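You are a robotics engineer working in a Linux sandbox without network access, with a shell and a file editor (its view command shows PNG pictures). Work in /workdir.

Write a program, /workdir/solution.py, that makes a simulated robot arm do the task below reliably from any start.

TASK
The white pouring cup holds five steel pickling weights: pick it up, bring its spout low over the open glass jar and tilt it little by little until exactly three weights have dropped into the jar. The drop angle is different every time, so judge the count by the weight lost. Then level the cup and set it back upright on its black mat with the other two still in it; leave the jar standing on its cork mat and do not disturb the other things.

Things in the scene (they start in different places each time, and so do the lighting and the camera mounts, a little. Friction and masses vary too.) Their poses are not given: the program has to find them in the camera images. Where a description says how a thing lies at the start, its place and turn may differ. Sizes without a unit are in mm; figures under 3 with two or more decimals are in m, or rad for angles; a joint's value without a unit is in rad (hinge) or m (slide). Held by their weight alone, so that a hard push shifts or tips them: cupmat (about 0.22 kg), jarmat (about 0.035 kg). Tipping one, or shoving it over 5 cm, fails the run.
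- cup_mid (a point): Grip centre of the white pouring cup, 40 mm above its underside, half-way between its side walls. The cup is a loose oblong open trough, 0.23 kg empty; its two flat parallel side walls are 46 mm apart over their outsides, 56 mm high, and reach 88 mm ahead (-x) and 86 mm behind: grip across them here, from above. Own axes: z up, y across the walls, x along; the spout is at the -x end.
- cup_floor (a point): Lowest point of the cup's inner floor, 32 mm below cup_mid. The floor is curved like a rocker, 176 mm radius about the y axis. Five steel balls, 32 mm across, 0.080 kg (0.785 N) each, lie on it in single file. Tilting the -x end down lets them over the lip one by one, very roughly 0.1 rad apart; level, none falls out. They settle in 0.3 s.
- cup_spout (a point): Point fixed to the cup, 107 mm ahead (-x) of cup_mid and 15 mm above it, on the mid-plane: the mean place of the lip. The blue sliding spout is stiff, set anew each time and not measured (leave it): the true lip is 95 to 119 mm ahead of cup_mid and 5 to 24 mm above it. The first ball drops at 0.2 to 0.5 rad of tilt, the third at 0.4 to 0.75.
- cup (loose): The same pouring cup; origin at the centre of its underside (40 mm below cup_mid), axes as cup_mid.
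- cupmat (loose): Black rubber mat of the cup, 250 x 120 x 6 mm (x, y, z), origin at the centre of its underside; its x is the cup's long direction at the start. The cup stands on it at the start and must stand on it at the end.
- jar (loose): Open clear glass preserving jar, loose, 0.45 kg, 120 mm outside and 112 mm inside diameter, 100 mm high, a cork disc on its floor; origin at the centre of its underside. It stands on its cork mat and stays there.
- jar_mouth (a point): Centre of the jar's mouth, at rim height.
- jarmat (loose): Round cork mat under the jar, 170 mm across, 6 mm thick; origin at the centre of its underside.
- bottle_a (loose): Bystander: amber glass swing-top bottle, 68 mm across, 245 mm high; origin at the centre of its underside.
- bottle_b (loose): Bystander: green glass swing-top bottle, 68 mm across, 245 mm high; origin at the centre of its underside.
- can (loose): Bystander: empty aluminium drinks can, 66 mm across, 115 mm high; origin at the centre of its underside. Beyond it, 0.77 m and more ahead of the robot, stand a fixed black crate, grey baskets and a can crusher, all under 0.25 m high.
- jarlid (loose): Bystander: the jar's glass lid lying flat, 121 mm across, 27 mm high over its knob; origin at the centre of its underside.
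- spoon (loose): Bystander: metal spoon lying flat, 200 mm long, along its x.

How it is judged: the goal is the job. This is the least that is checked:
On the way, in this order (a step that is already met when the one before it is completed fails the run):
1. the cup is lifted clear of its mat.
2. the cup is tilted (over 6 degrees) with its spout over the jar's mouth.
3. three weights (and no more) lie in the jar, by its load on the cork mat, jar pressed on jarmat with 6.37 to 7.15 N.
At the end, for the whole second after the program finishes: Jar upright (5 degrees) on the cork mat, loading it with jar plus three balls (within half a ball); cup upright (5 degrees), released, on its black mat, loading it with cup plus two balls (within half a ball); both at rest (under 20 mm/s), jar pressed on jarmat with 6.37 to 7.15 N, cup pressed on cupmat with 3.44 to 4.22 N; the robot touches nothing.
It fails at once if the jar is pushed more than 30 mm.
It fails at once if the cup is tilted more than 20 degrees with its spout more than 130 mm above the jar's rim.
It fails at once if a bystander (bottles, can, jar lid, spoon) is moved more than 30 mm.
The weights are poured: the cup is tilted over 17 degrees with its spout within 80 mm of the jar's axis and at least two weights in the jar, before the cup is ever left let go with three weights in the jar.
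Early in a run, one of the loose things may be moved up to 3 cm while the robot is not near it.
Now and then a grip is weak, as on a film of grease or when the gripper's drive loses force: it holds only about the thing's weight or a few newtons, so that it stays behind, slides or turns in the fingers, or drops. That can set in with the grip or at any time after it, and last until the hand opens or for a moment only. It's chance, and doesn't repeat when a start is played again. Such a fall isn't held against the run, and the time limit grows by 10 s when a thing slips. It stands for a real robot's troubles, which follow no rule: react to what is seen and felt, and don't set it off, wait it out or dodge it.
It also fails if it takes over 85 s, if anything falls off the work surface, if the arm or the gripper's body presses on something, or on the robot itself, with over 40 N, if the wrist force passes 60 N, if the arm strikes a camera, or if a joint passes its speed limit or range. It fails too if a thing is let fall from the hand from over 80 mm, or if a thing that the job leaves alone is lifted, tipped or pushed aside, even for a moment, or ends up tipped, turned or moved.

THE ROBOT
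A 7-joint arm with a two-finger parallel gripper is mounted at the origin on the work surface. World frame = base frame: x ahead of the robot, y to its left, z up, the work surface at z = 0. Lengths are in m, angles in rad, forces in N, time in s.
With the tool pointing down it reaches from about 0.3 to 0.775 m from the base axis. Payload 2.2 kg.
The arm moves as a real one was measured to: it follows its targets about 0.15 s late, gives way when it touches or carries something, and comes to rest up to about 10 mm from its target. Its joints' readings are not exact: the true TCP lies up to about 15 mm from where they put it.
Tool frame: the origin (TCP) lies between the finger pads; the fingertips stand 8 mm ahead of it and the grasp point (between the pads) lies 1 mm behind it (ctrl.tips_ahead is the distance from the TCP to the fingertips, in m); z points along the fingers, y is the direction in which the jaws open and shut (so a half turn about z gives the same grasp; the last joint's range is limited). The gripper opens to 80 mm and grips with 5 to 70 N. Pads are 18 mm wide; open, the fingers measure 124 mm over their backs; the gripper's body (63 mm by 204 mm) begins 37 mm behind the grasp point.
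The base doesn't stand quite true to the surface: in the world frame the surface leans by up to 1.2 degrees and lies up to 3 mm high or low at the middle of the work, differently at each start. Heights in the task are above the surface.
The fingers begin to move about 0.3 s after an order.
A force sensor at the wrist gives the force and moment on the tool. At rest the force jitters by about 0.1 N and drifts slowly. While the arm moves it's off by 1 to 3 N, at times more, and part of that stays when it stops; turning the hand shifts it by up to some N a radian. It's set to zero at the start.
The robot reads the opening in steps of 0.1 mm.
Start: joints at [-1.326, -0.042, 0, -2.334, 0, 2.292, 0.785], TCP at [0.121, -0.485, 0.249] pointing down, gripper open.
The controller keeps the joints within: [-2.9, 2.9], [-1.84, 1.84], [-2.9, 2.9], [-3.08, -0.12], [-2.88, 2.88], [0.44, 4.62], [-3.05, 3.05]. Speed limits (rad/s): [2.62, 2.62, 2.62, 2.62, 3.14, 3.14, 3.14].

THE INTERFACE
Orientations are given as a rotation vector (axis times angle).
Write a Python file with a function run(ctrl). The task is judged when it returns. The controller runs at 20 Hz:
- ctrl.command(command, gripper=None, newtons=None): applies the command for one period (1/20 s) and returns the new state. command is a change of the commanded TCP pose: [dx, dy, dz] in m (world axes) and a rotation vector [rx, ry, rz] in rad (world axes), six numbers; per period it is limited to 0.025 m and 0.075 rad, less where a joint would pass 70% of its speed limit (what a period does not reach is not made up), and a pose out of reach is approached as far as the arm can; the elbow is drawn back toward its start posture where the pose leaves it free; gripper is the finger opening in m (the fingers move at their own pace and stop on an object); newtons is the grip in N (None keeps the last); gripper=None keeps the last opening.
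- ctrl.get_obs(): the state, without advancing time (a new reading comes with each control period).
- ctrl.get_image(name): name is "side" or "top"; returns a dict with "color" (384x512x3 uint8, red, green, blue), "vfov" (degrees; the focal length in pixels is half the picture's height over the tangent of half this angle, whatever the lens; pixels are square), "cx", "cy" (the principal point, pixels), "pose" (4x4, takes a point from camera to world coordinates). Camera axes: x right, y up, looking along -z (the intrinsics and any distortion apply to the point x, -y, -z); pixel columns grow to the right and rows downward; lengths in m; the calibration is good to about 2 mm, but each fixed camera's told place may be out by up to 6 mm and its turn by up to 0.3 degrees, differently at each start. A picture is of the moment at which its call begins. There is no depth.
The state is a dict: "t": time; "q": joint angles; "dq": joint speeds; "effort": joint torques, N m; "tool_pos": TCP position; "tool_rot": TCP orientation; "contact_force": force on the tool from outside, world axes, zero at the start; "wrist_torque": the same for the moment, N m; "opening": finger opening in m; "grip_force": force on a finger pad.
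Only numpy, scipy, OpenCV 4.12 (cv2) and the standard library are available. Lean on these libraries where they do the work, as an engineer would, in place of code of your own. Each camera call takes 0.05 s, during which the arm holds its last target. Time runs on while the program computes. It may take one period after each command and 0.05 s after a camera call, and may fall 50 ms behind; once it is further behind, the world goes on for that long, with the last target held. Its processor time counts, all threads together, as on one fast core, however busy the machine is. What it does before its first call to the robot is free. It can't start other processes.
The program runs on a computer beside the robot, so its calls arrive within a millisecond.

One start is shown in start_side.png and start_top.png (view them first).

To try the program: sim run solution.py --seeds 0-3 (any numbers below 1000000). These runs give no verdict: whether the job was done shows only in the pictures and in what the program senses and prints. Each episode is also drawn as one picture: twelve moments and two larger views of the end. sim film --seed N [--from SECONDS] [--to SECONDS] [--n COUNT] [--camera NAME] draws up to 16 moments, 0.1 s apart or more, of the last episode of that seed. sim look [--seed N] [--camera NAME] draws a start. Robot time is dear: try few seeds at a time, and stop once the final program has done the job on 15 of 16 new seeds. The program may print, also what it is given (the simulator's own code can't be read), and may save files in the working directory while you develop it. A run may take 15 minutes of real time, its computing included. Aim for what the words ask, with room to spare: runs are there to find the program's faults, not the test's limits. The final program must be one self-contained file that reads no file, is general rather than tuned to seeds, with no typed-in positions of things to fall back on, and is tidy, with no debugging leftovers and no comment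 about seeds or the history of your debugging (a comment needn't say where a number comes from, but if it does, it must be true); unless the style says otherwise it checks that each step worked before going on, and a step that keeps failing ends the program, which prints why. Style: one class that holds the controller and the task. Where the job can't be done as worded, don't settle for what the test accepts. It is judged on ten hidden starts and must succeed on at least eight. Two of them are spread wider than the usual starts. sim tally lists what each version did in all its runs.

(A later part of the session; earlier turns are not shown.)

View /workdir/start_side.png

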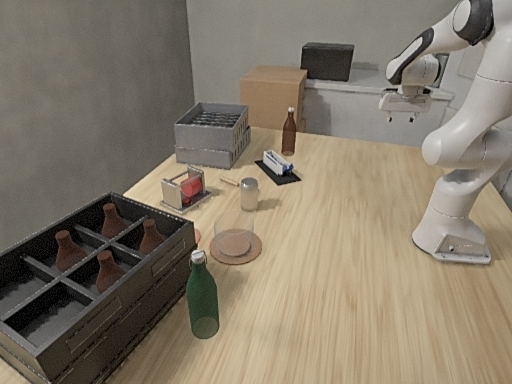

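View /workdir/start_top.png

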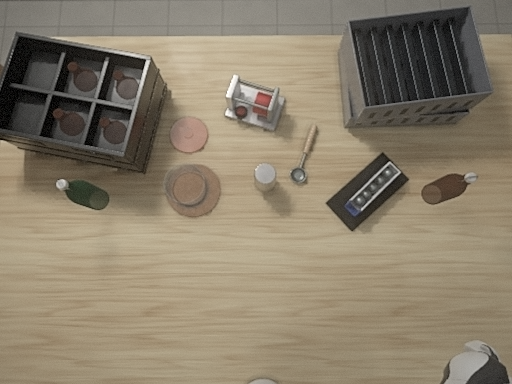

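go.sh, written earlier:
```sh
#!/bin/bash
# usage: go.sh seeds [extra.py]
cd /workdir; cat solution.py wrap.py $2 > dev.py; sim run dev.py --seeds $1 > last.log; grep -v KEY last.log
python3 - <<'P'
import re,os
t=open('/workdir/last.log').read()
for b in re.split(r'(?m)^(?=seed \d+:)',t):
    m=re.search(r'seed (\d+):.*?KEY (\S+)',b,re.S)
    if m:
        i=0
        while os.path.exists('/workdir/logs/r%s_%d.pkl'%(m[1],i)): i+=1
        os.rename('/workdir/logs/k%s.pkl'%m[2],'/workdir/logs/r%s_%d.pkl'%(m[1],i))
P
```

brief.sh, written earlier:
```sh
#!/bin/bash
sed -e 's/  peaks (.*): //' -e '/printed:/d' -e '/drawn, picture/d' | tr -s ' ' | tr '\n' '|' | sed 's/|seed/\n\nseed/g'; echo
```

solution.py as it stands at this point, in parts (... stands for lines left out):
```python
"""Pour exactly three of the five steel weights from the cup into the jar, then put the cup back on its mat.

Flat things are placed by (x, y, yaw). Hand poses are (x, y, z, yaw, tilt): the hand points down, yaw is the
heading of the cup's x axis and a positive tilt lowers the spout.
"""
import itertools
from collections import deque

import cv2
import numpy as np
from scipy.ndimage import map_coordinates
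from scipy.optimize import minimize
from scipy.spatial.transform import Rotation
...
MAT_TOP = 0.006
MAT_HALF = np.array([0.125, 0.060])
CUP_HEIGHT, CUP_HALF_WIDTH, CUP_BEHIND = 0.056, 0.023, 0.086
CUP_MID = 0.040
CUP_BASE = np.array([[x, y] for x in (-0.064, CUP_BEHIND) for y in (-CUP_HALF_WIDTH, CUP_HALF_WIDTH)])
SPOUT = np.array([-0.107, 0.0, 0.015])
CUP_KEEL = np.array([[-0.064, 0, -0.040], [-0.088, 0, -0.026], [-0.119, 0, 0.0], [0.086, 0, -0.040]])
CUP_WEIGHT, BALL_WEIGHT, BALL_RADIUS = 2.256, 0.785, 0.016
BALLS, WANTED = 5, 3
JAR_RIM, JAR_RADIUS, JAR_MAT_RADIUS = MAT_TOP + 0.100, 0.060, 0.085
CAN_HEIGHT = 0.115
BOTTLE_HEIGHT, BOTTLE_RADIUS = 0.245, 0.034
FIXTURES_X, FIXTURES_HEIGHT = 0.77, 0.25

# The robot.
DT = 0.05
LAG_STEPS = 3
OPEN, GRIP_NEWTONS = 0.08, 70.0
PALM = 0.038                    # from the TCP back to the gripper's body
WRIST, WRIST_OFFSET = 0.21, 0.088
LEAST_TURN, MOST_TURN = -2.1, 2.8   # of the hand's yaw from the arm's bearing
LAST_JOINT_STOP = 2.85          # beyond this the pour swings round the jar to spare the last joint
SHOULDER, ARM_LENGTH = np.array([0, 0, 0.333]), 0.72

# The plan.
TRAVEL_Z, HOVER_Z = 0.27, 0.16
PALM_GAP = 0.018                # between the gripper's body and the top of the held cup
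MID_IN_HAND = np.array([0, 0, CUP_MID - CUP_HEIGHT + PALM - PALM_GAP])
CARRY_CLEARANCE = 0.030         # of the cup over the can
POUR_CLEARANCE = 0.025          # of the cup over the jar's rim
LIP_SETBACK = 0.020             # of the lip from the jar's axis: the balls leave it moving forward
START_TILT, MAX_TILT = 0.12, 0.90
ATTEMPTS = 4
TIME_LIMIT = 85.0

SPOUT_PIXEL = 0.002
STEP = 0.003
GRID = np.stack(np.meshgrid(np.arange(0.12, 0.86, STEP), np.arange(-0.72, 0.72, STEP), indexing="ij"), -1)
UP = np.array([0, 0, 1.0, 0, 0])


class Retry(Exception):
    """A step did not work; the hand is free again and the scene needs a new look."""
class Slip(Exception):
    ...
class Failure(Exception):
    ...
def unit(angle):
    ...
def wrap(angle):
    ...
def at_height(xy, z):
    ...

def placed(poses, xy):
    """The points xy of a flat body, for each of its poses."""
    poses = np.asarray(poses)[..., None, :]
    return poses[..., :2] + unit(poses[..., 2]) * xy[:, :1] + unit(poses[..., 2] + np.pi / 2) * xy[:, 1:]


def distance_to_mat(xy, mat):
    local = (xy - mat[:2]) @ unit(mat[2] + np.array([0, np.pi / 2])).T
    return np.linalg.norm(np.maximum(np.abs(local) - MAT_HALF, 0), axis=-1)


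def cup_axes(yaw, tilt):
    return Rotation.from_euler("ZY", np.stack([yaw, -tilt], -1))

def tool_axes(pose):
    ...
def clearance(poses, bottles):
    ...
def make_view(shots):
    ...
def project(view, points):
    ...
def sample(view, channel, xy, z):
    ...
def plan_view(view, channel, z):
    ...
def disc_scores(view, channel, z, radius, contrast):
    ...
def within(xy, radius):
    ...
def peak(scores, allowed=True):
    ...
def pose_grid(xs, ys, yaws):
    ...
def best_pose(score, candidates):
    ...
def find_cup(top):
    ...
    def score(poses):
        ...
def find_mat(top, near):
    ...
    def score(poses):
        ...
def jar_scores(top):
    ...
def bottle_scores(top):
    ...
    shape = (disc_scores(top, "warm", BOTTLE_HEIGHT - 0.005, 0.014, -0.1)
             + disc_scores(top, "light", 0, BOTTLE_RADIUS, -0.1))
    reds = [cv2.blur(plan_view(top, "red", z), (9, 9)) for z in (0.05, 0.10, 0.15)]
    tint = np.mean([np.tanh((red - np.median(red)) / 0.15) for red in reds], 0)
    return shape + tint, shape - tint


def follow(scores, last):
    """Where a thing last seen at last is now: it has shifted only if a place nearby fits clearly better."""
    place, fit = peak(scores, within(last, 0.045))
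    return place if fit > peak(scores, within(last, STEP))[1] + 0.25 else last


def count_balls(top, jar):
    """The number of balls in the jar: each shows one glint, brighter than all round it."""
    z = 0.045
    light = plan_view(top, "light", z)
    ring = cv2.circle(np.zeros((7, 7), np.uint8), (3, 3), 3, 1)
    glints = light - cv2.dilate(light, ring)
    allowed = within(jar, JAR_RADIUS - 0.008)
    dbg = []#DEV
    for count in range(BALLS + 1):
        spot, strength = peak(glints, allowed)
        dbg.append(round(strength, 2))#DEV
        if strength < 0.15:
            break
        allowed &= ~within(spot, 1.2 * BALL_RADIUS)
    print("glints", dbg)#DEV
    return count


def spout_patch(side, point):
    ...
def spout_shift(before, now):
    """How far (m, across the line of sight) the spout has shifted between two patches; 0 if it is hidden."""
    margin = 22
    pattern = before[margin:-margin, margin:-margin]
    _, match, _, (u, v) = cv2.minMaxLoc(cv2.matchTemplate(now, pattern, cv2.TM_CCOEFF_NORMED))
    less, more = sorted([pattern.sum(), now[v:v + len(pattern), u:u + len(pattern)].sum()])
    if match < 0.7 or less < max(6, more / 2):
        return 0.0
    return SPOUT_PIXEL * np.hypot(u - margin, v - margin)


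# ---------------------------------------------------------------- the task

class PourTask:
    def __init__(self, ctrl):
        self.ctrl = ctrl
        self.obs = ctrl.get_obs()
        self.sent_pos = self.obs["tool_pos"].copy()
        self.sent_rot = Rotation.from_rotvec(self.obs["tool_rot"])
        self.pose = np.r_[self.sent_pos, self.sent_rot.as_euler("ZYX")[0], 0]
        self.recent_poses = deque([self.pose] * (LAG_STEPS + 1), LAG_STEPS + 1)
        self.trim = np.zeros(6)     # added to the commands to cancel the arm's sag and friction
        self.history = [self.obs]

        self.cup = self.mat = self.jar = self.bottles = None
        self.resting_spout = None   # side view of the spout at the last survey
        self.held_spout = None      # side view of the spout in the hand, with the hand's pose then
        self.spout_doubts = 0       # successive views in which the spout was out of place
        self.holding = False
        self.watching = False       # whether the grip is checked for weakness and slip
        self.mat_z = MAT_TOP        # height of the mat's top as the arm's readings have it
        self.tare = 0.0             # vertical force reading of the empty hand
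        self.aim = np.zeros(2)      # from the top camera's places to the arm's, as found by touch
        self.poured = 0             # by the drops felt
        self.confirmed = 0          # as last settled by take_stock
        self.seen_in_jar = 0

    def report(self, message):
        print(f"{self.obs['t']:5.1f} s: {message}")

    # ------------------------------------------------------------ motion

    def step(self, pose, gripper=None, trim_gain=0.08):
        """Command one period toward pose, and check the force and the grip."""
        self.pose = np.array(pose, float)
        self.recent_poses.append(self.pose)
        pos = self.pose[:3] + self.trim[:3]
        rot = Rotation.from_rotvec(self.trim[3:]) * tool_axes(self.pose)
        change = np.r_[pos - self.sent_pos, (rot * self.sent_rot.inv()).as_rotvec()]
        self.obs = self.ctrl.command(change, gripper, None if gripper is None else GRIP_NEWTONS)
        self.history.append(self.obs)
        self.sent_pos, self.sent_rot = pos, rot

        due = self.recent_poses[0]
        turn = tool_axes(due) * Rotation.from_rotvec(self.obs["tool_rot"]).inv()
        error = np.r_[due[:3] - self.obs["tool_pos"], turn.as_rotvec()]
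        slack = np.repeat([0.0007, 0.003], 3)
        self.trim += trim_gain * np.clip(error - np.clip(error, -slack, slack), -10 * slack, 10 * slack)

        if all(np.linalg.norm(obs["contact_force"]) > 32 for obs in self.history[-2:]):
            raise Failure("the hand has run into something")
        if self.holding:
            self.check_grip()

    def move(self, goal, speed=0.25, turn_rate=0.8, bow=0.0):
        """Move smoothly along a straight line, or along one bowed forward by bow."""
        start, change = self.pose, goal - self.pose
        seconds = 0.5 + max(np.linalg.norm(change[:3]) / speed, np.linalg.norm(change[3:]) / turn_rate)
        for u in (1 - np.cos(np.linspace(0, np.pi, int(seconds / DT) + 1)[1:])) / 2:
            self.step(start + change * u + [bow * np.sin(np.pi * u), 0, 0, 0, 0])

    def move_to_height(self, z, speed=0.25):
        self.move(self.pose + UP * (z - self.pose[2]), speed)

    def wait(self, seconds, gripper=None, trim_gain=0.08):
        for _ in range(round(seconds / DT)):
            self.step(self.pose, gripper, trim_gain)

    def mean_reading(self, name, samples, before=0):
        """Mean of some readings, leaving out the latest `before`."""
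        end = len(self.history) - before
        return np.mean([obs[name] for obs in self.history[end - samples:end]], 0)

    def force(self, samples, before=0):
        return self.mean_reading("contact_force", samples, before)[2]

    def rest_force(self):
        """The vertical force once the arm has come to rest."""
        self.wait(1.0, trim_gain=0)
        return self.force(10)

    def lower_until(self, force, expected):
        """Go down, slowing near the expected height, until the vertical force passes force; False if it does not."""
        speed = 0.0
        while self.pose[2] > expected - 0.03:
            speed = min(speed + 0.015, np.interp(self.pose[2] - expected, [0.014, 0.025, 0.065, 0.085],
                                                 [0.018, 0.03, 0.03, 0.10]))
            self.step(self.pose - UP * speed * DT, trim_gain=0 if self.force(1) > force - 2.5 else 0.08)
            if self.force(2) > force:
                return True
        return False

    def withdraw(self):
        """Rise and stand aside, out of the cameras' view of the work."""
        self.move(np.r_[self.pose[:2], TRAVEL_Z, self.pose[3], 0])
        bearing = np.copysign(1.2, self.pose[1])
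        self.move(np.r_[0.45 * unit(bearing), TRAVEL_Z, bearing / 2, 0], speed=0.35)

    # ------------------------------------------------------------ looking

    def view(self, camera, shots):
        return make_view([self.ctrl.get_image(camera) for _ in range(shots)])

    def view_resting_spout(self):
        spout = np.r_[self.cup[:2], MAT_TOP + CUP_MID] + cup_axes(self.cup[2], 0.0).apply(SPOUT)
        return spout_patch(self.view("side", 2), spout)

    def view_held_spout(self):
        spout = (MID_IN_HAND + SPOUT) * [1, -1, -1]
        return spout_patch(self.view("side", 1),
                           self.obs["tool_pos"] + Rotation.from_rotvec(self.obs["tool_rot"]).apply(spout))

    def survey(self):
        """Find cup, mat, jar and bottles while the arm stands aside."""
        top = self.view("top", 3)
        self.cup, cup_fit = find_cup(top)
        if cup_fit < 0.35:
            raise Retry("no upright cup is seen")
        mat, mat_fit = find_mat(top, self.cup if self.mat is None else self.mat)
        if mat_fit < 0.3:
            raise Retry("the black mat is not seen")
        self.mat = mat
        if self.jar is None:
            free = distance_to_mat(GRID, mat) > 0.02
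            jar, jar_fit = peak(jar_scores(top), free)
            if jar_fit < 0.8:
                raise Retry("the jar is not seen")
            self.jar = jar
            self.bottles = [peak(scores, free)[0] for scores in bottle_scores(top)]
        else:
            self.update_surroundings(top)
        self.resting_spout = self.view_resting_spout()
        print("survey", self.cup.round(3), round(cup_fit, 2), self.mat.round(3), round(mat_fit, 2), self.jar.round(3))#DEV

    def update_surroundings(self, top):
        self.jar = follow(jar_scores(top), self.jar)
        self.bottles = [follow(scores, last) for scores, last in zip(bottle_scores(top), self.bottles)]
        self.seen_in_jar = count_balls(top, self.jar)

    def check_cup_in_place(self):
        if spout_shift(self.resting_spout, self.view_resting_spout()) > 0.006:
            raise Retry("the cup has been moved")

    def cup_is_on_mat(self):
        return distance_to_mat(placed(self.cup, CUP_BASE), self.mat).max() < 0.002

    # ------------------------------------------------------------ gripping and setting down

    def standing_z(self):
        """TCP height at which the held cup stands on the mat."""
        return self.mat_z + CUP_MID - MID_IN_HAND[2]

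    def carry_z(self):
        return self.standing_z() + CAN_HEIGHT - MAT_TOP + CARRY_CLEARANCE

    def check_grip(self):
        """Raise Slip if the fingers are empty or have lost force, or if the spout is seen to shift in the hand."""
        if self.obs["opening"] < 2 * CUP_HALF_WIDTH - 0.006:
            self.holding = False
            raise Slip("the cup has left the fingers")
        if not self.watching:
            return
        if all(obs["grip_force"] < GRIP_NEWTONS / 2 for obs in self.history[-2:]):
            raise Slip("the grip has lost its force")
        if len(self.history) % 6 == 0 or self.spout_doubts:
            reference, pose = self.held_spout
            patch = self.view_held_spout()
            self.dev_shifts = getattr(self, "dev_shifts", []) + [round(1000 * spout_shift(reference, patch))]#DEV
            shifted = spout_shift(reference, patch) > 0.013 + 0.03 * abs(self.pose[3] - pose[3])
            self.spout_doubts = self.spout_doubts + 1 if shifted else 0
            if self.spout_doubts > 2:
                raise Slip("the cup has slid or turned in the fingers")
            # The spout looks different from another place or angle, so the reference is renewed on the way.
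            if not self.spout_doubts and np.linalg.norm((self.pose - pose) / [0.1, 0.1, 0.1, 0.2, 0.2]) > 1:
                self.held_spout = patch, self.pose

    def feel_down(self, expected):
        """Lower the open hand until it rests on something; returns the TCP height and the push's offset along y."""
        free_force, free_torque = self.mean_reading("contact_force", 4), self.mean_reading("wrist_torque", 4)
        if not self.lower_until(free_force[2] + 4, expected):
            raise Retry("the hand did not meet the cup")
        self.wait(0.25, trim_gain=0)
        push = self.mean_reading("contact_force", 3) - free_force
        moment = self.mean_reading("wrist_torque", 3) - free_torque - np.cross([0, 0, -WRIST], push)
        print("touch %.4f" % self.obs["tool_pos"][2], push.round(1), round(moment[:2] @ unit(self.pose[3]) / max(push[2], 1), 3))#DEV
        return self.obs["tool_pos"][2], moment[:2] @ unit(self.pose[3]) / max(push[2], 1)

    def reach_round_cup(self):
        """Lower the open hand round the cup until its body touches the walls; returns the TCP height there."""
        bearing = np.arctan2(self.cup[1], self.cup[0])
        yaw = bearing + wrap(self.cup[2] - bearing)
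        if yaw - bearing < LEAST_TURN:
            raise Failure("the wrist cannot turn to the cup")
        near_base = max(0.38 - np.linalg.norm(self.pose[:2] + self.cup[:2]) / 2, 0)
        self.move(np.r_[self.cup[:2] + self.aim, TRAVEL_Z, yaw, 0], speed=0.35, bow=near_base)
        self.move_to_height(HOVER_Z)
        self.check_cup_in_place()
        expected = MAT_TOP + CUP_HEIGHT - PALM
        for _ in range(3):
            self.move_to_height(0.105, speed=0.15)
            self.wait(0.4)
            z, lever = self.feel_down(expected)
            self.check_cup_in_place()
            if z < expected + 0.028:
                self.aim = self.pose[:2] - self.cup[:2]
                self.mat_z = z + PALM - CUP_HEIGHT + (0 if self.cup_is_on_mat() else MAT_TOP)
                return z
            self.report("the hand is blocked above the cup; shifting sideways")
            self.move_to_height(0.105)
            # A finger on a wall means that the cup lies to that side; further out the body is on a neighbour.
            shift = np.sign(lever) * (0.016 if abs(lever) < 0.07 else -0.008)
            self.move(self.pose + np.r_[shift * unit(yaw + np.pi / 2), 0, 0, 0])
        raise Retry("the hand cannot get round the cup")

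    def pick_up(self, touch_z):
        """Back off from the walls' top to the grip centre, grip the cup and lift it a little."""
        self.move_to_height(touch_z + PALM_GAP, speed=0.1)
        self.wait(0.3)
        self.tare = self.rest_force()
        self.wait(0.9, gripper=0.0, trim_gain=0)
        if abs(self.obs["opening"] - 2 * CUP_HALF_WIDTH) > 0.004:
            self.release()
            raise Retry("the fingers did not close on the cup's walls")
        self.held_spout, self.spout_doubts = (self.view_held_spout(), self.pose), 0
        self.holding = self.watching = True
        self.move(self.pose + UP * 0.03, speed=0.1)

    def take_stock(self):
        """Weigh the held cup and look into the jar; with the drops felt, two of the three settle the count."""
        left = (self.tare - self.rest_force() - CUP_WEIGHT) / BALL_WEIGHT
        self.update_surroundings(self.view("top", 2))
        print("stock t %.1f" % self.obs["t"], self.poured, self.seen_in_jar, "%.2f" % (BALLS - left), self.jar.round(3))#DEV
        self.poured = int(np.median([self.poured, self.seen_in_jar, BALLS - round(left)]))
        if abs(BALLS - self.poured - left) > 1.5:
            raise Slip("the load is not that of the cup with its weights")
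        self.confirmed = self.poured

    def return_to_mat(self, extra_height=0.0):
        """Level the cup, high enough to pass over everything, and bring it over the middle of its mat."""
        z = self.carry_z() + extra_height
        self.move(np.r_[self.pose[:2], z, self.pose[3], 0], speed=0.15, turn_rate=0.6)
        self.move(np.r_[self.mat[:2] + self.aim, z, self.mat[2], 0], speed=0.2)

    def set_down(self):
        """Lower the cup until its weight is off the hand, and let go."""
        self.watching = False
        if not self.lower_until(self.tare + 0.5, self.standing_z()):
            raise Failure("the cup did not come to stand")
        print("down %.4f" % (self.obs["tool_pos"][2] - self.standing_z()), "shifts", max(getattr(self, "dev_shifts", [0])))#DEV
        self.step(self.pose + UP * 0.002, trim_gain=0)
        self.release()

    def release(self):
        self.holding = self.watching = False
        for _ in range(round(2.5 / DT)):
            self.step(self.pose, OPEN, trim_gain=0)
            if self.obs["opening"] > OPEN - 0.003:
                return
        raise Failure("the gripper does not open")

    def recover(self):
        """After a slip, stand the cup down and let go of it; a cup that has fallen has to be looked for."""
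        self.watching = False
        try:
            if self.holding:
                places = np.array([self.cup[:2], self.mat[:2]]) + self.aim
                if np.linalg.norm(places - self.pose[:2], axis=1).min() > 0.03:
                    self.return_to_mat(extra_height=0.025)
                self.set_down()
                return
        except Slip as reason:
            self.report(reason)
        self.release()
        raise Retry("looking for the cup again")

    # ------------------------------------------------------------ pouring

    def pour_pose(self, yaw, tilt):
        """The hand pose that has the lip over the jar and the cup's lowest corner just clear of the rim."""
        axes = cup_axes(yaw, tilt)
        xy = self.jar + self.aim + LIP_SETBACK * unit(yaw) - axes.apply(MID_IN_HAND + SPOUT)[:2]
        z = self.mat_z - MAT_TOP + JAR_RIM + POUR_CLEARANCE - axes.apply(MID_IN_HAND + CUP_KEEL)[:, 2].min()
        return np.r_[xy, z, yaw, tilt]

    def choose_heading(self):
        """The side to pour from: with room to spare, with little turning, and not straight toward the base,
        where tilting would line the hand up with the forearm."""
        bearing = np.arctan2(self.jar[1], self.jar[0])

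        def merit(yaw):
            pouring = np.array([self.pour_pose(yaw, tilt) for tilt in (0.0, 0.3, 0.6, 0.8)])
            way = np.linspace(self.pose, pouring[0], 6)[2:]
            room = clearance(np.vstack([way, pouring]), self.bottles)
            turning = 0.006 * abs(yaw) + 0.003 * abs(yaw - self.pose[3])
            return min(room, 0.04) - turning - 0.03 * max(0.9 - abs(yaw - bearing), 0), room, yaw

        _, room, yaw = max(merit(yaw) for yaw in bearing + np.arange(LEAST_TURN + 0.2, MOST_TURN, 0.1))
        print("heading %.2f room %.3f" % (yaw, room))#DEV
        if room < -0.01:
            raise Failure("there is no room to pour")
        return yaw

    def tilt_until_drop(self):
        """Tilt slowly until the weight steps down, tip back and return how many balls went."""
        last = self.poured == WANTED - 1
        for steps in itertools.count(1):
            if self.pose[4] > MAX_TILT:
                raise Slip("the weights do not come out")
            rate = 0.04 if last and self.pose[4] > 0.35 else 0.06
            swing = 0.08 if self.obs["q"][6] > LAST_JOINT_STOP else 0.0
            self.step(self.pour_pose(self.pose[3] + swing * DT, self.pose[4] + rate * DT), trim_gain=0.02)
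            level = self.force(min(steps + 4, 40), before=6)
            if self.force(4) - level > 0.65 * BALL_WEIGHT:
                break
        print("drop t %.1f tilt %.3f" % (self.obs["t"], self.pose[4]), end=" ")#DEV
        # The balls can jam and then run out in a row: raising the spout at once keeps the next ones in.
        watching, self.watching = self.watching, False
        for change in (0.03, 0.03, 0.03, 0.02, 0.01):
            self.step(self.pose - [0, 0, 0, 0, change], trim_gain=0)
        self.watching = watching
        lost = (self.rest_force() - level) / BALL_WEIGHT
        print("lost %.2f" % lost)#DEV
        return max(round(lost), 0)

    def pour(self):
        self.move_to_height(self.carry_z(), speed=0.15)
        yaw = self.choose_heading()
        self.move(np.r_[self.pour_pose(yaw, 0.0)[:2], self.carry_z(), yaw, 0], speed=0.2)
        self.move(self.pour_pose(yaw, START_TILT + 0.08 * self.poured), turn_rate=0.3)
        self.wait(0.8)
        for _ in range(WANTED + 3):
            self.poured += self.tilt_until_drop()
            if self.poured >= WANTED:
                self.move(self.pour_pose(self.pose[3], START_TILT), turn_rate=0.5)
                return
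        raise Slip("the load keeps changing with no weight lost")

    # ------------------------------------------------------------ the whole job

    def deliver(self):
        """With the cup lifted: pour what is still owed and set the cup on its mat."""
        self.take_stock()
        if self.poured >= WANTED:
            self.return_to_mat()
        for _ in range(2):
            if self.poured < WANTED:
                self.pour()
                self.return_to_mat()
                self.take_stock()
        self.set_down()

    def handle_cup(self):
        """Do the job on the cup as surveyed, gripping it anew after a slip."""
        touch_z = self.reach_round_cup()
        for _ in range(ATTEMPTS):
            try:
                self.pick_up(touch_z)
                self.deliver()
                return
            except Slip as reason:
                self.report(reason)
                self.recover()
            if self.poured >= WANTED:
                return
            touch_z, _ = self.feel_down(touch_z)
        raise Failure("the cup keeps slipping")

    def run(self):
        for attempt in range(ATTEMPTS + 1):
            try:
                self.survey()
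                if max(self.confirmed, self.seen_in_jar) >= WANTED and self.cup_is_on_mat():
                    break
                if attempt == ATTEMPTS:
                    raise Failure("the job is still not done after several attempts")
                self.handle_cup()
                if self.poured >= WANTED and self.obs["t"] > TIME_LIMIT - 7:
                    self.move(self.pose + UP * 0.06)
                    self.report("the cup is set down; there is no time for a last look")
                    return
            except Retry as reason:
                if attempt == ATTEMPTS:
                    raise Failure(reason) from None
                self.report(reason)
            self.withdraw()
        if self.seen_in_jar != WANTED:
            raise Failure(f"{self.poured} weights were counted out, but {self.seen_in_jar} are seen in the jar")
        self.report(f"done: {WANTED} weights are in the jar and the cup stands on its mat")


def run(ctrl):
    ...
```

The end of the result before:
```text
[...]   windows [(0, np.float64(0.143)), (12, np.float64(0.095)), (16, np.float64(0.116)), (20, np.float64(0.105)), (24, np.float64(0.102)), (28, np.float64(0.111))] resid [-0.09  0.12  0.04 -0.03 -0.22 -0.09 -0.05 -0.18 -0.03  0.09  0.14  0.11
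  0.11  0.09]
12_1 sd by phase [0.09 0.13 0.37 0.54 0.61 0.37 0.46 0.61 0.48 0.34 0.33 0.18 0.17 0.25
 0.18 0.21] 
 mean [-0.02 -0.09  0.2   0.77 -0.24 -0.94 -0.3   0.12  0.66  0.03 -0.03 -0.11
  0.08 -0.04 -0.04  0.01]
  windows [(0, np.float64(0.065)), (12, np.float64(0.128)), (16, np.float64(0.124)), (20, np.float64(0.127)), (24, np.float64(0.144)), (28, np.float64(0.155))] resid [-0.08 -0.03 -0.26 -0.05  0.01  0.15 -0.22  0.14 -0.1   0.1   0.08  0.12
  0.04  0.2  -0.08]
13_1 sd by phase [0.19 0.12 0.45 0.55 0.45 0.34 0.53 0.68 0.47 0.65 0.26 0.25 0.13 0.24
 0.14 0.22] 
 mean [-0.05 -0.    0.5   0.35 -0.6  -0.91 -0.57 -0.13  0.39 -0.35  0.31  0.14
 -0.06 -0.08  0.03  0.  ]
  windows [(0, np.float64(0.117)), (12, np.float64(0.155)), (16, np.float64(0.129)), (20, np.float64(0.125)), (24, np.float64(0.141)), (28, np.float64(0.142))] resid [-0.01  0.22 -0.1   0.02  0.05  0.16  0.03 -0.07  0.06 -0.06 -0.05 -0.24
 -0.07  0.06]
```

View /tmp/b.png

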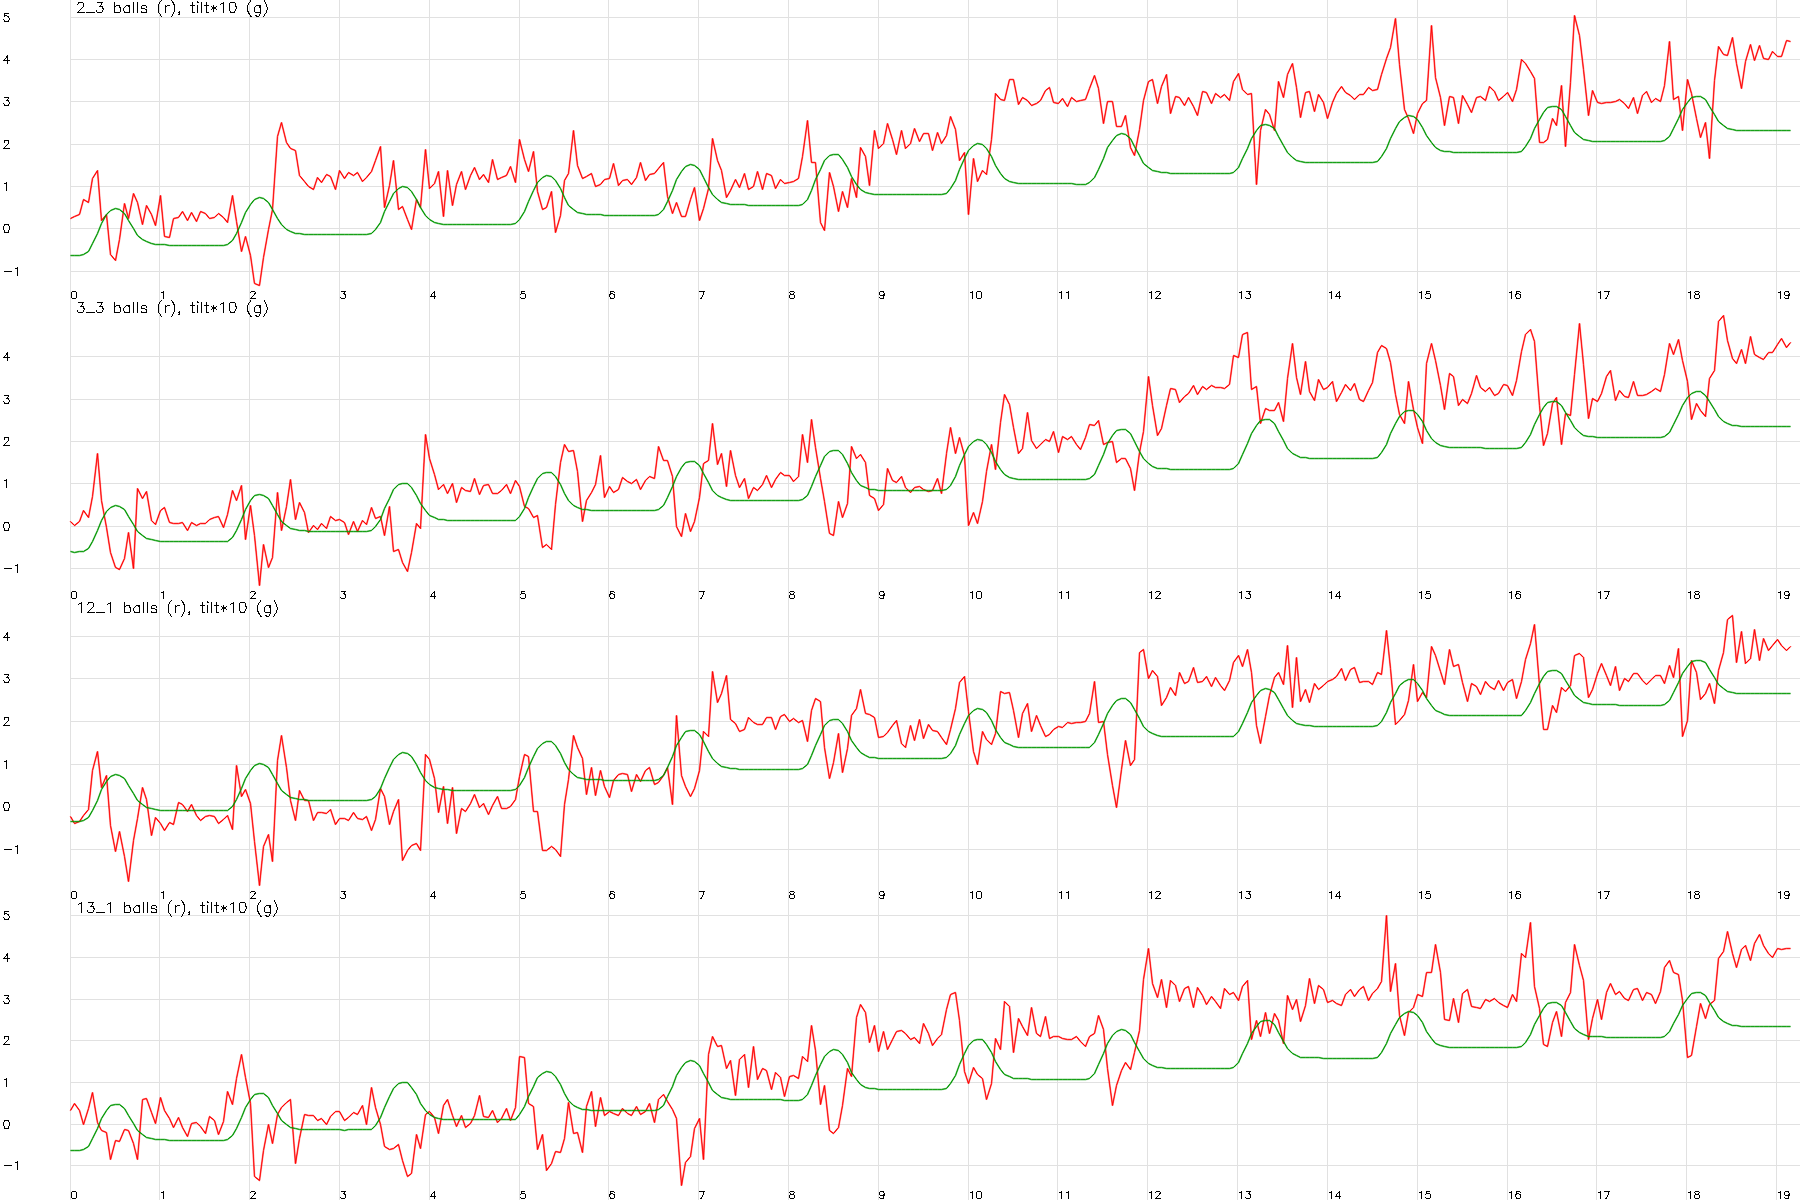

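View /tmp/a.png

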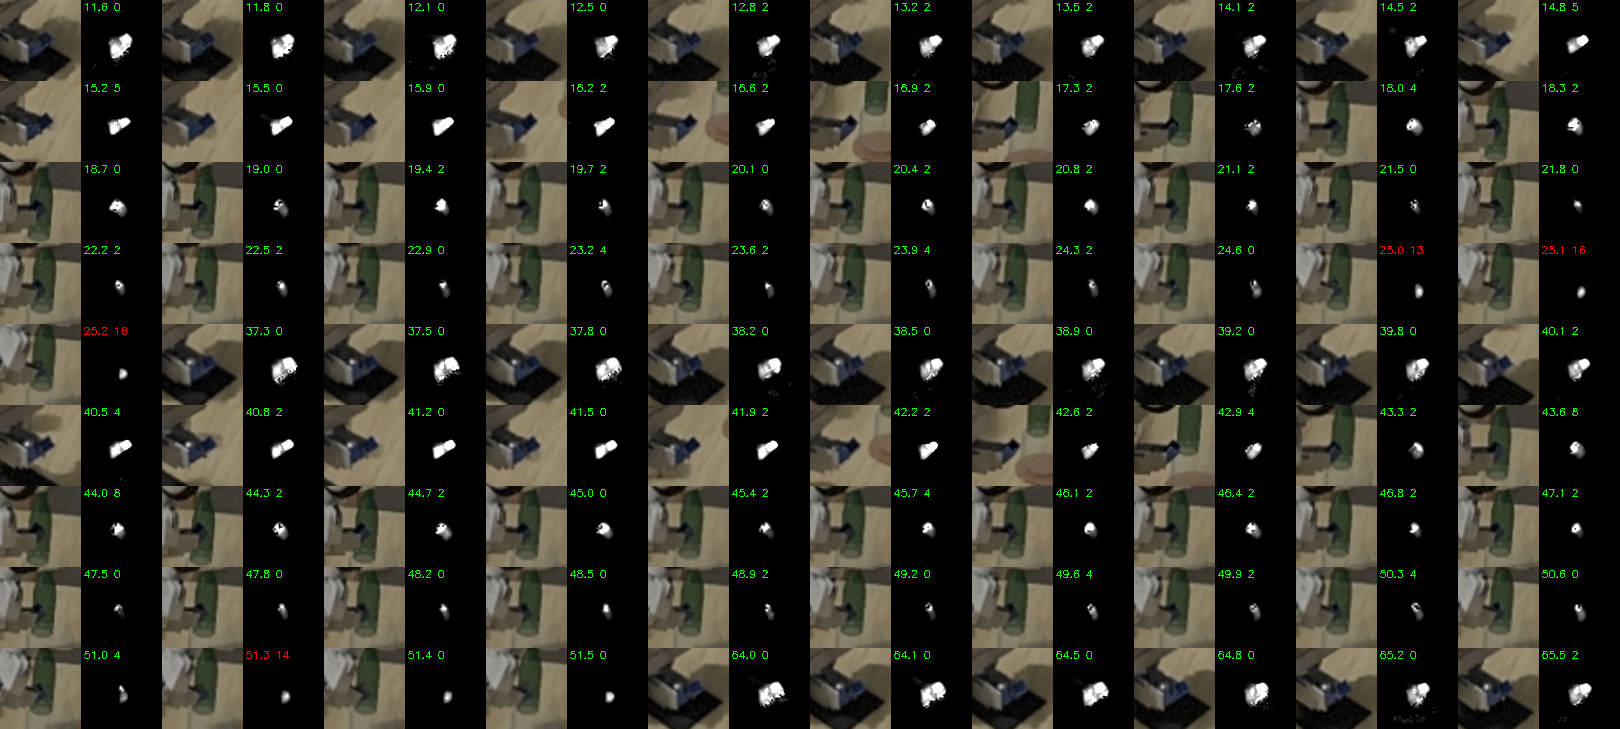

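```bash
cd /workdir; cp solution.py v4.py; python3 - <<'E'
s=open('solution.py').read()
def between(a,b,new):
    global s
    i=s.index(a);j=s.index(b,i);s=s[:i]+new+s[j:]
def rep(a,b):
    global s
    assert a in s,a
    s=s.replace(a,b)
rep("import itertools\n","")
between('    def tilt_until_drop','    # ------------------------------------------------------------ the whole job','''    def dip(self, tilt):
        """Tip the cup to tilt for a moment and ease it back; returns the vertical force at rest.

        Held at a steady tilt the balls can jam and then run out in a row. A dip lasts long enough for the ball
        at the lip to go, and is over before the next one gets there.
        """
        swing = 0.07 if self.obs["q"][6] > LAST_JOINT_STOP else 0.0
        low = self.pour_pose(self.pose[3] + swing, tilt)
        self.glide(low, 0.35, trim_gain=0)
        self.wait(DT, trim_gain=0)
        self.glide(low - DIP, 0.3, trim_gain=0)
        return self.rest_force(0.85)

    def pour(self):
        """Bring the spout low over the jar and dip it a little further each time until enough weight is lost."""
        self.move_to_height(self.carry_z(), speed=0.15)
        yaw = self.choose_heading()
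        self.move(np.r_[self.pour_pose(yaw, 0.0)[:2], self.carry_z(), yaw, 0], speed=0.2)
        tilt = max(FIRST_TILT, self.drop_tilt - 0.08)
        self.move(self.pour_pose(yaw, tilt) - DIP, turn_rate=0.3)
        self.wait(0.3)
        # What the sensor would read with all the balls in: it drifts, so it is followed from dip to dip.
        full = deque([self.rest_force() - self.poured * BALL_WEIGHT], 5)
        doubts = 0
        while self.poured < WANTED:
            if tilt > MAX_TILT:
                raise Slip("the weights do not come out")
            force = self.dip(tilt)
            lost = (force - np.median(full)) / BALL_WEIGHT
            print("%.2f:%.2f" % (tilt, lost), end=" ")#DEV
            if abs(lost - round(lost)) > 0.35 and doubts < 2:
                doubts += 1
                continue
            if not 0 <= round(lost) <= BALLS:
                raise Slip("the load on the hand makes no sense")
            if round(lost) > self.poured:
                self.drop_tilt = tilt
            self.poured, doubts = round(lost), 0
            full.append(force - self.poured * BALL_WEIGHT)
            tilt += TILT_STEPS[min(self.poured, WANTED - 1)]
        self.report(f"{self.poured} weights lost, at a tilt of {self.drop_tilt:.2f} rad")
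        self.move(self.pour_pose(self.pose[3], FIRST_TILT), turn_rate=0.5)

''')
between('    def move(self','    def move_to_height','''    def glide(self, goal, seconds, bow=0.0, trim_gain=0.08):
        """Move smoothly along a straight line, or along one bowed forward by bow."""
        start = self.pose
        for u in (1 - np.cos(np.linspace(0, np.pi, round(seconds / DT) + 1)[1:])) / 2:
            self.step(start + (goal - start) * u + [bow * np.sin(np.pi * u), 0, 0, 0, 0], trim_gain=trim_gain)

    def move(self, goal, speed=0.25, turn_rate=0.8, bow=0.0):
        change = goal - self.pose
        self.glide(goal, 0.5 + max(np.linalg.norm(change[:3]) / speed, np.linalg.norm(change[3:]) / turn_rate), bow)

''')
between('    def rest_force','    def lower_until','''    def rest_force(self, seconds=1.0):
        """The vertical force once the arm has come to rest."""
        self.wait(seconds, trim_gain=0)
        return self.force(12)

''')
rep("START_TILT, MAX_TILT = 0.12, 0.90\n","""FIRST_TILT, MAX_TILT = 0.25, 0.90
TILT_STEPS = (0.045, 0.03, 0.025)   # from dip to dip, toward the first, second and third ball
DIP = np.array([0, 0, 0, 0, 0.13])  # the cup rests this much less tilted between dips
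""")
between('        if len(self.history) % 6 == 0','    def feel_down','''        if self.pose[4] > 0.1:
            self.held_spout = None      # balls roll onto the spout and hide it
        elif self.eye_trusted and (len(self.history) % 6 == 0 or self.spout_doubts):
            self.watch_spout()

    def watch_spout(self):
        """Raise Slip if the spout is out of its place in the hand in three views running."""
        patch = self.view_held_spout()
        if self.held_spout is None:
            self.held_spout, self.spout_doubts = (patch, self.pose), 0
        reference, pose = self.held_spout
        self.dev_shifts = getattr(self, "dev_shifts", []) + [round(1000 * spout_shift(reference, patch))]#DEV
        if spout_shift(reference, patch) > 0.015 + 0.03 * abs(self.pose[3] - pose[3]):
            self.spout_doubts += 1
            if self.spout_doubts == 3:
                self.eye_trusted = False    # a misleading view would come back on the next try
                raise Slip("the cup has slid or turned in the fingers")
            return
        self.spout_doubts = 0
        # The spout looks different from another place or angle, so the reference is renewed on the way.
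        if np.linalg.norm((self.pose - pose)[:4] / [0.1, 0.1, 0.1, 0.2]) > 1:
            self.held_spout = patch, self.pose

''')
rep("        self.held_spout, self.spout_doubts = (self.view_held_spout(), self.pose), 0\n        self.holding = self.watching = True\n","        self.held_spout = None\n        self.watch_spout()\n        self.holding = self.watching = True\n")
rep("        self.holding = False\n        self.watching","        self.eye_trusted = True\n        self.holding = False\n        self.watching")
rep("        self.seen_in_jar = 0\n","        self.seen_in_jar = 0\n        self.drop_tilt = 0.0        # at which the latest ball went\n")
rep('''def distance_to_mat(xy, mat):
    local = (xy - mat[:2]) @ unit(mat[2] + np.array([0, np.pi / 2])).T
    return np.linalg.norm(np.maximum(np.abs(local) - MAT_HALF, 0), axis=-1)''','''def distance_to_box(xy, pose, half_sizes):
    local = (xy - pose[:2]) @ unit(pose[2] + np.array([0, np.pi / 2])).T
    return np.linalg.norm(np.maximum(np.abs(local) - half_sizes, 0), axis=-1)''')
rep("distance_to_mat(GRID, mat)","distance_to_box(GRID, mat, MAT_HALF)")
rep("distance_to_mat(placed(self.cup, CUP_BASE), self.mat)","distance_to_box(placed(self.cup, CUP_BASE), self.mat, MAT_HALF)")
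rep("WRIST, WRIST_OFFSET","HAND_HALF = np.array([0.0315, 0.102])\nWRIST, WRIST_OFFSET")
rep('''        near_base = max''','''        if distance_to_box(self.jar, self.cup, HAND_HALF) < JAR_RADIUS - 0.005:
            raise Failure("the cup stands too close to the jar to be gripped")
        near_base = max''')
rep("shift = np.sign(lever) * (0.016 if abs(lever) < 0.07 else -0.008)","on_wall = abs(lever) < 0.075 and z < expected + 0.067\n            shift = np.sign(lever) * (0.016 if on_wall else -0.008)")
rep("further out the body is on a neighbour.","anything else is a neighbour.")
between('def follow','def count_balls','''def follow(scores, last, least_fit):
    """Where a thing last seen at last is now, and whether it is in view.

    It has shifted only if a place nearby fits clearly better.
    """
    place, fit = peak(scores, within(last, 0.045))
    shifted = fit > max(least_fit, peak(scores, within(last, STEP))[1] + 0.25)
    print("fit %.2f" % fit, end=" ")#DEV
    return (place if shifted else last), fit > least_fit


''')
between('    def update_surroundings','    def check_cup_in_place','''    def update_surroundings(self, top):
        """Follow small shifts of the jar and the bottles; returns whether the jar is in view."""
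        self.bottles = [follow(scores, last, BOTTLE_FIT)[0] for scores, last in zip(bottle_scores(top), self.bottles)]
        self.jar, in_view = follow(jar_scores(top), self.jar, JAR_FIT)
        return in_view

''')
rep("            self.update_surroundings(top)\n","            self.update_surroundings(top)\n            self.seen_in_jar = count_balls(top, self.jar)\n            self.poured = max(self.poured, self.seen_in_jar)\n")
rep("cup_fit < 0.35","cup_fit < CUP_FIT");rep("mat_fit < 0.3:","mat_fit < MAT_FIT:");rep("jar_fit < 0.8","jar_fit < JAR_FIT")
rep("SPOUT_PIXEL = 0.002\n","# Vision.\nCUP_FIT, MAT_FIT, JAR_FIT, BOTTLE_FIT = 0.35, 0.3, 0.8, 1.1     # least scores to believe in\nSPOUT_PIXEL = 0.002\n")
between('        self.update_surroundings(self.view("top", 2))','        if abs(BALLS','''        top = self.view("top", 2)
        if self.update_surroundings(top):
            self.poured = int(np.median([self.poured, count_balls(top, self.jar), BALLS - round(left)]))
        print("stock t %.1f" % self.obs["t"], self.poured, "%.2f" % (BALLS - left), self.jar.round(3))#DEV
''')
rep("def return_to_mat(self, extra_height=0.0)","def return_to_mat(self)");rep("z = self.carry_z() + extra_height","z = self.carry_z()");rep("return_to_mat(extra_height=0.025)","return_to_mat()")
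rep('''raise Failure("the cup keeps slipping")''','''raise Failure("no grip on the cup has worked")''')
rep('''f"{self.poured} weights were counted out, but {self.seen_in_jar} are seen in the jar"''','''f"{self.seen_in_jar} weights are seen in the jar instead of {WANTED}"''')
open('solution.py','w').write(s)
E
./go.sh 100-107 | ./brief.sh
```

```text
seed 100: ran (54.93 s, 0.88 s of it while the program computed)|{'wrist_N': 7.07, 'joint_speed': 0.44}| survey [ 0.593 -0.241 0.503] 0.66 [ 0.597 -0.234 0.518] 0.66 [0.426 0.273]| touch 0.0313 [-0.9 0.4 3. ] -0.032| fit 1.71 fit 1.64 fit 1.55 glints [0.04]| stock t 13.8 0 0.19 [0.426 0.273]| heading -0.33 room 0.097| 0.25:-0.06 0.29:-0.06 0.34:0.05 0.38:0.04 0.43:-0.03 0.47:0.17 0.52:1.24 0.55:2.22 0.57:2.05 0.60:2.03 0.62:2.97 38.2 s: 3 weights lost, at a tilt of 0.62 rad| fit 1.70 fit 1.62 fit 1.47 glints [0.46, 0.43, 0.42, 0.06]| stock t 44.7 3 3.32 [0.426 0.273]| down -0.0037 shifts 9| fit 1.57 fit 1.65 fit 1.48 glints [0.48, 0.46, 0.44, 0.05]| survey [ 0.592 -0.233 0.527] 0.62 [ 0.597 -0.234 0.523] 0.7 [0.426 0.273]| 53.1 s: done: 3 weights are in the jar and the cup stands on its mat

seed 101: ran (56.53 s, 0.97 s of it while the program computed)|{'wrist_N': 7.01, 'joint_speed': 0.43}| survey [ 0.533 -0.179 0.397] 0.85 [ 0.542 -0.182 0.406] 0.82 [0.633 0.315]| touch 0.0289 [-2.2 0.9 6.3] -0.038| fit 1.57 fit 1.69 fit 1.41 glints [0.05]| stock t 14.0 0 -0.16 [0.633 0.315]| heading -1.44 room 0.013| 0.25:-0.00 0.29:-0.14 0.34:-0.27 0.38:-0.13 0.43:-0.28 0.47:-0.06 0.52:0.12 0.56:1.01 0.59:0.84 0.62:1.77 0.65:1.90 0.68:2.88 39.9 s: 3 weights lost, at a tilt of 0.68 rad| fit 1.60 fit 1.70 fit 1.17 glints [0.42, 0.41, 0.38, 0.03]| stock t 46.4 3 3.00 [0.633 0.315]| down -0.0040 shifts 8| fit 1.58 fit 1.65 fit 1.00 glints [0.4, 0.4, 0.33, 0.05]| survey [ 0.536 -0.176 0.395] 0.71 [ 0.543 -0.181 0.408] 0.81 [0.633 0.315]| 54.7 s: done: 3 weights are in the jar and the cup stands on its mat

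seed 102: ran (55.18 s, 0.78 s of it while the program computed)|{'wrist_N': 7.15, 'joint_speed': 0.4}| survey [0.586 0.262 0.204] 0.71 [0.589 0.271 0.148] 0.81 [ 0.624 -0.126]| touch 0.0322 [-0.6 -0.3 2.5] 0.002| fit 1.45 fit 1.60 fit 1.25 glints [0.03]| stock t 13.8 0 0.10 [ 0.624 -0.126]| heading 1.60 room 0.041| 0.25:-0.05 0.29:-0.11 0.34:-0.14 0.38:0.03 0.43:-0.22 0.47:-0.21 0.52:0.15 0.56:0.85 0.59:2.13 0.62:2.23 0.65:2.06 0.67:3.08 39.1 s: 3 weights lost, at a tilt of 0.67 rad| fit 1.46 fit 1.44 fit 1.12 glints [0.55, 0.52, 0.52, 0.03]| stock t 45.0 3 2.96 [ 0.624 -0.126]| down -0.0039 shifts 4| fit 1.42 fit 1.59 fit 1.12 glints [0.55, 0.53, 0.51, 0.06]| survey [0.581 0.276 0.142] 0.63 [0.589 0.271 0.15 ] 0.77 [ 0.624 -0.126]| 53.4 s: done: 3 weights are in the jar and the cup stands on its mat

seed 103: ran (56.87 s, 0.82 s of it while the program computed)|{'wrist_N': 8.04, 'joint_speed': 0.47}| survey [ 0.47 -0.31 0.184] 0.79 [ 0.473 -0.308 0.195] 0.91 [0.387 0.246]| touch 0.0724 [-2.6 1.7 7.4] -0.037| 6.7 s: the hand is blocked above the cup; shifting sideways| touch 0.0266 [-0.7 0.3 2.8] -0.024| fit 1.59 fit 1.35 fit 1.48 glints [0.03]| stock t 17.3 0 0.02 [0.387 0.246]| heading -0.33 room 0.163| 0.25:0.07 0.29:-0.29 0.34:0.03 0.38:-0.06 0.43:1.01 0.46:1.06 0.49:0.91 0.52:1.94 0.55:2.15 0.57:2.97 40.4 s: 3 weights lost, at a tilt of 0.57 rad| fit 1.59 fit 1.52 fit 1.47 glints [0.56, 0.49, 0.45, 0.05]| stock t 47.0 3 2.48 [0.387 0.246]| down -0.0035 shifts 4| fit 1.58 fit 1.80 fit 1.48 glints [0.59, 0.51, 0.46, 0.05]| survey [ 0.468 -0.305 0.193] 0.66 [ 0.473 -0.308 0.195] 0.91 [0.387 0.246]| 55.1 s: done: 3 weights are in the jar and the cup stands on its mat

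seed 104: ran (51.08 s, 0.73 s of it while the program computed)|{'wrist_N': 7.43, 'joint_speed': 0.44}| survey [0.42 0.322 0.747] 0.76 [0.417 0.319 0.762] 0.89 [ 0.423 -0.186]| touch 0.0338 [-1.9 -1.8 6.4] 0.017| fit 1.74 fit 1.71 fit 1.71 glints [0.04]| stock t 14.1 0 -0.17 [ 0.423 -0.186]| heading 0.49 room 0.141| 0.25:0.05 0.29:0.25 0.34:-0.08 0.38:-0.21 0.43:1.09 0.46:0.93 0.49:0.90 0.52:1.93 0.55:3.12 35.3 s: 3 weights lost, at a tilt of 0.55 rad| fit 1.78 fit 1.70 fit 1.58 glints [0.5, 0.46, 0.41, 0.04]| stock t 41.5 3 3.11 [ 0.423 -0.186]| down -0.0043 shifts 7| fit 1.77 fit 1.70 fit 1.58 glints [0.52, 0.45, 0.4, 0.06]| survey [0.408 0.32 0.754] 0.69 [0.417 0.319 0.762] 0.9 [ 0.423 -0.186]| 49.3 s: done: 3 weights are in the jar and the cup stands on its mat

seed 105: ran (54.26 s, 0.76 s of it while the program computed)|{'wrist_N': 7.1, 'joint_speed': 0.42}| survey [ 0.613 0.269 -0.48 ] 0.88 [ 0.615 0.266 -0.416] 0.91 [ 0.393 -0.285]| touch 0.0338 [-1.7 -0.9 6.6] -0.008| fit 1.53 fit 1.20 fit 1.64 glints [0.03]| stock t 14.1 0 0.12 [ 0.393 -0.285]| heading 0.27 room 0.072| 0.25:-0.01 0.29:-0.11 0.34:-0.16 0.38:-0.21 0.43:1.05 0.46:0.88 0.49:1.04 0.52:0.73 0.55:1.91 0.58:3.01 37.2 s: 3 weights lost, at a tilt of 0.58 rad| fit 1.53 fit 0.98 fit 1.50 glints [0.49, 0.4, 0.39, 0.05]| stock t 43.9 3 2.80 [ 0.393 -0.285]| down -0.0052 shifts 4| fit 1.52 fit 1.38 fit 1.45 glints [0.48, 0.39, 0.39, 0.05]| survey [ 0.615 0.274 -0.441] 0.81 [ 0.615 0.265 -0.415] 0.93 [ 0.393 -0.285]| 52.5 s: done: 3 weights are in the jar and the cup stands on its mat

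seed 106: ran (49.52 s, 0.72 s of it while the program computed)|{'wrist_N': 7.06, 'joint_speed': 0.34}| survey [ 0.508 -0.287 0.031] 0.72 [ 0.518 -0.29 -0.067] 0.91 [0.54 0.105]| touch 0.0254 [-1.5 0.8 6.1] -0.023| fit 1.71 fit 1.32 fit 1.31 glints [0.04]| stock t 13.6 0 0.08 [0.54 0.105]| heading -0.71 room 0.048| 0.25:0.04 0.29:0.15 0.34:0.11 0.38:-0.04 0.43:1.23 0.46:0.91 0.49:2.11 0.52:1.89 0.54:3.13 34.1 s: 3 weights lost, at a tilt of 0.54 rad| fit 1.42 fit 1.31 fit 1.25 glints [0.6, 0.5, 0.37, 0.1]| stock t 39.5 3 3.42 [0.54 0.105]| down -0.0045 shifts 20| fit 1.67 fit 1.33 fit 1.24 glints [0.6, 0.51, 0.39, 0.09]| survey [ 0.512 -0.285 -0.072] 0.63 [ 0.518 -0.29 -0.067] 0.91 [0.54 0.105]| 47.7 s: done: 3 weights are in the jar and the cup stands on its mat

seed 107: ran (52.11 s, 0.76 s of it while the program computed)|{'wrist_N': 7.12, 'joint_speed': 0.35}| survey [0.534 0.289 0.598] 0.81 [0.526 0.289 0.692] 0.87 [ 0.519 -0.15 ]| touch 0.0293 [-1.4 -0.7 4.3] -0.026| fit 1.73 fit 1.64 fit 1.56 glints [0.06]| stock t 14.0 0 0.13 [ 0.519 -0.15 ]| heading 0.62 room 0.059| 0.25:-0.43 0.25:-0.14 0.29:0.08 0.34:0.06 0.38:-0.11 0.43:1.07 0.46:1.99 0.48:1.79 0.51:1.96 0.54:2.82 36.4 s: 3 weights lost, at a tilt of 0.54 rad| fit 1.33 fit 1.64 fit 1.38 glints [0.55, 0.44, 0.42, 0.04]| stock t 42.1 3 2.96 [ 0.519 -0.15 ]| down -0.0033 shifts 10| fit 1.85 fit 1.64 fit 1.46 glints [0.58, 0.47, 0.46, 0.03]| survey [0.52 0.284 0.689] 0.66 [0.526 0.289 0.693] 0.89 [ 0.519 -0.15 ]| 50.4 s: done: 3 weights are in the jar and the cup stands on its mat|8 run|
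```

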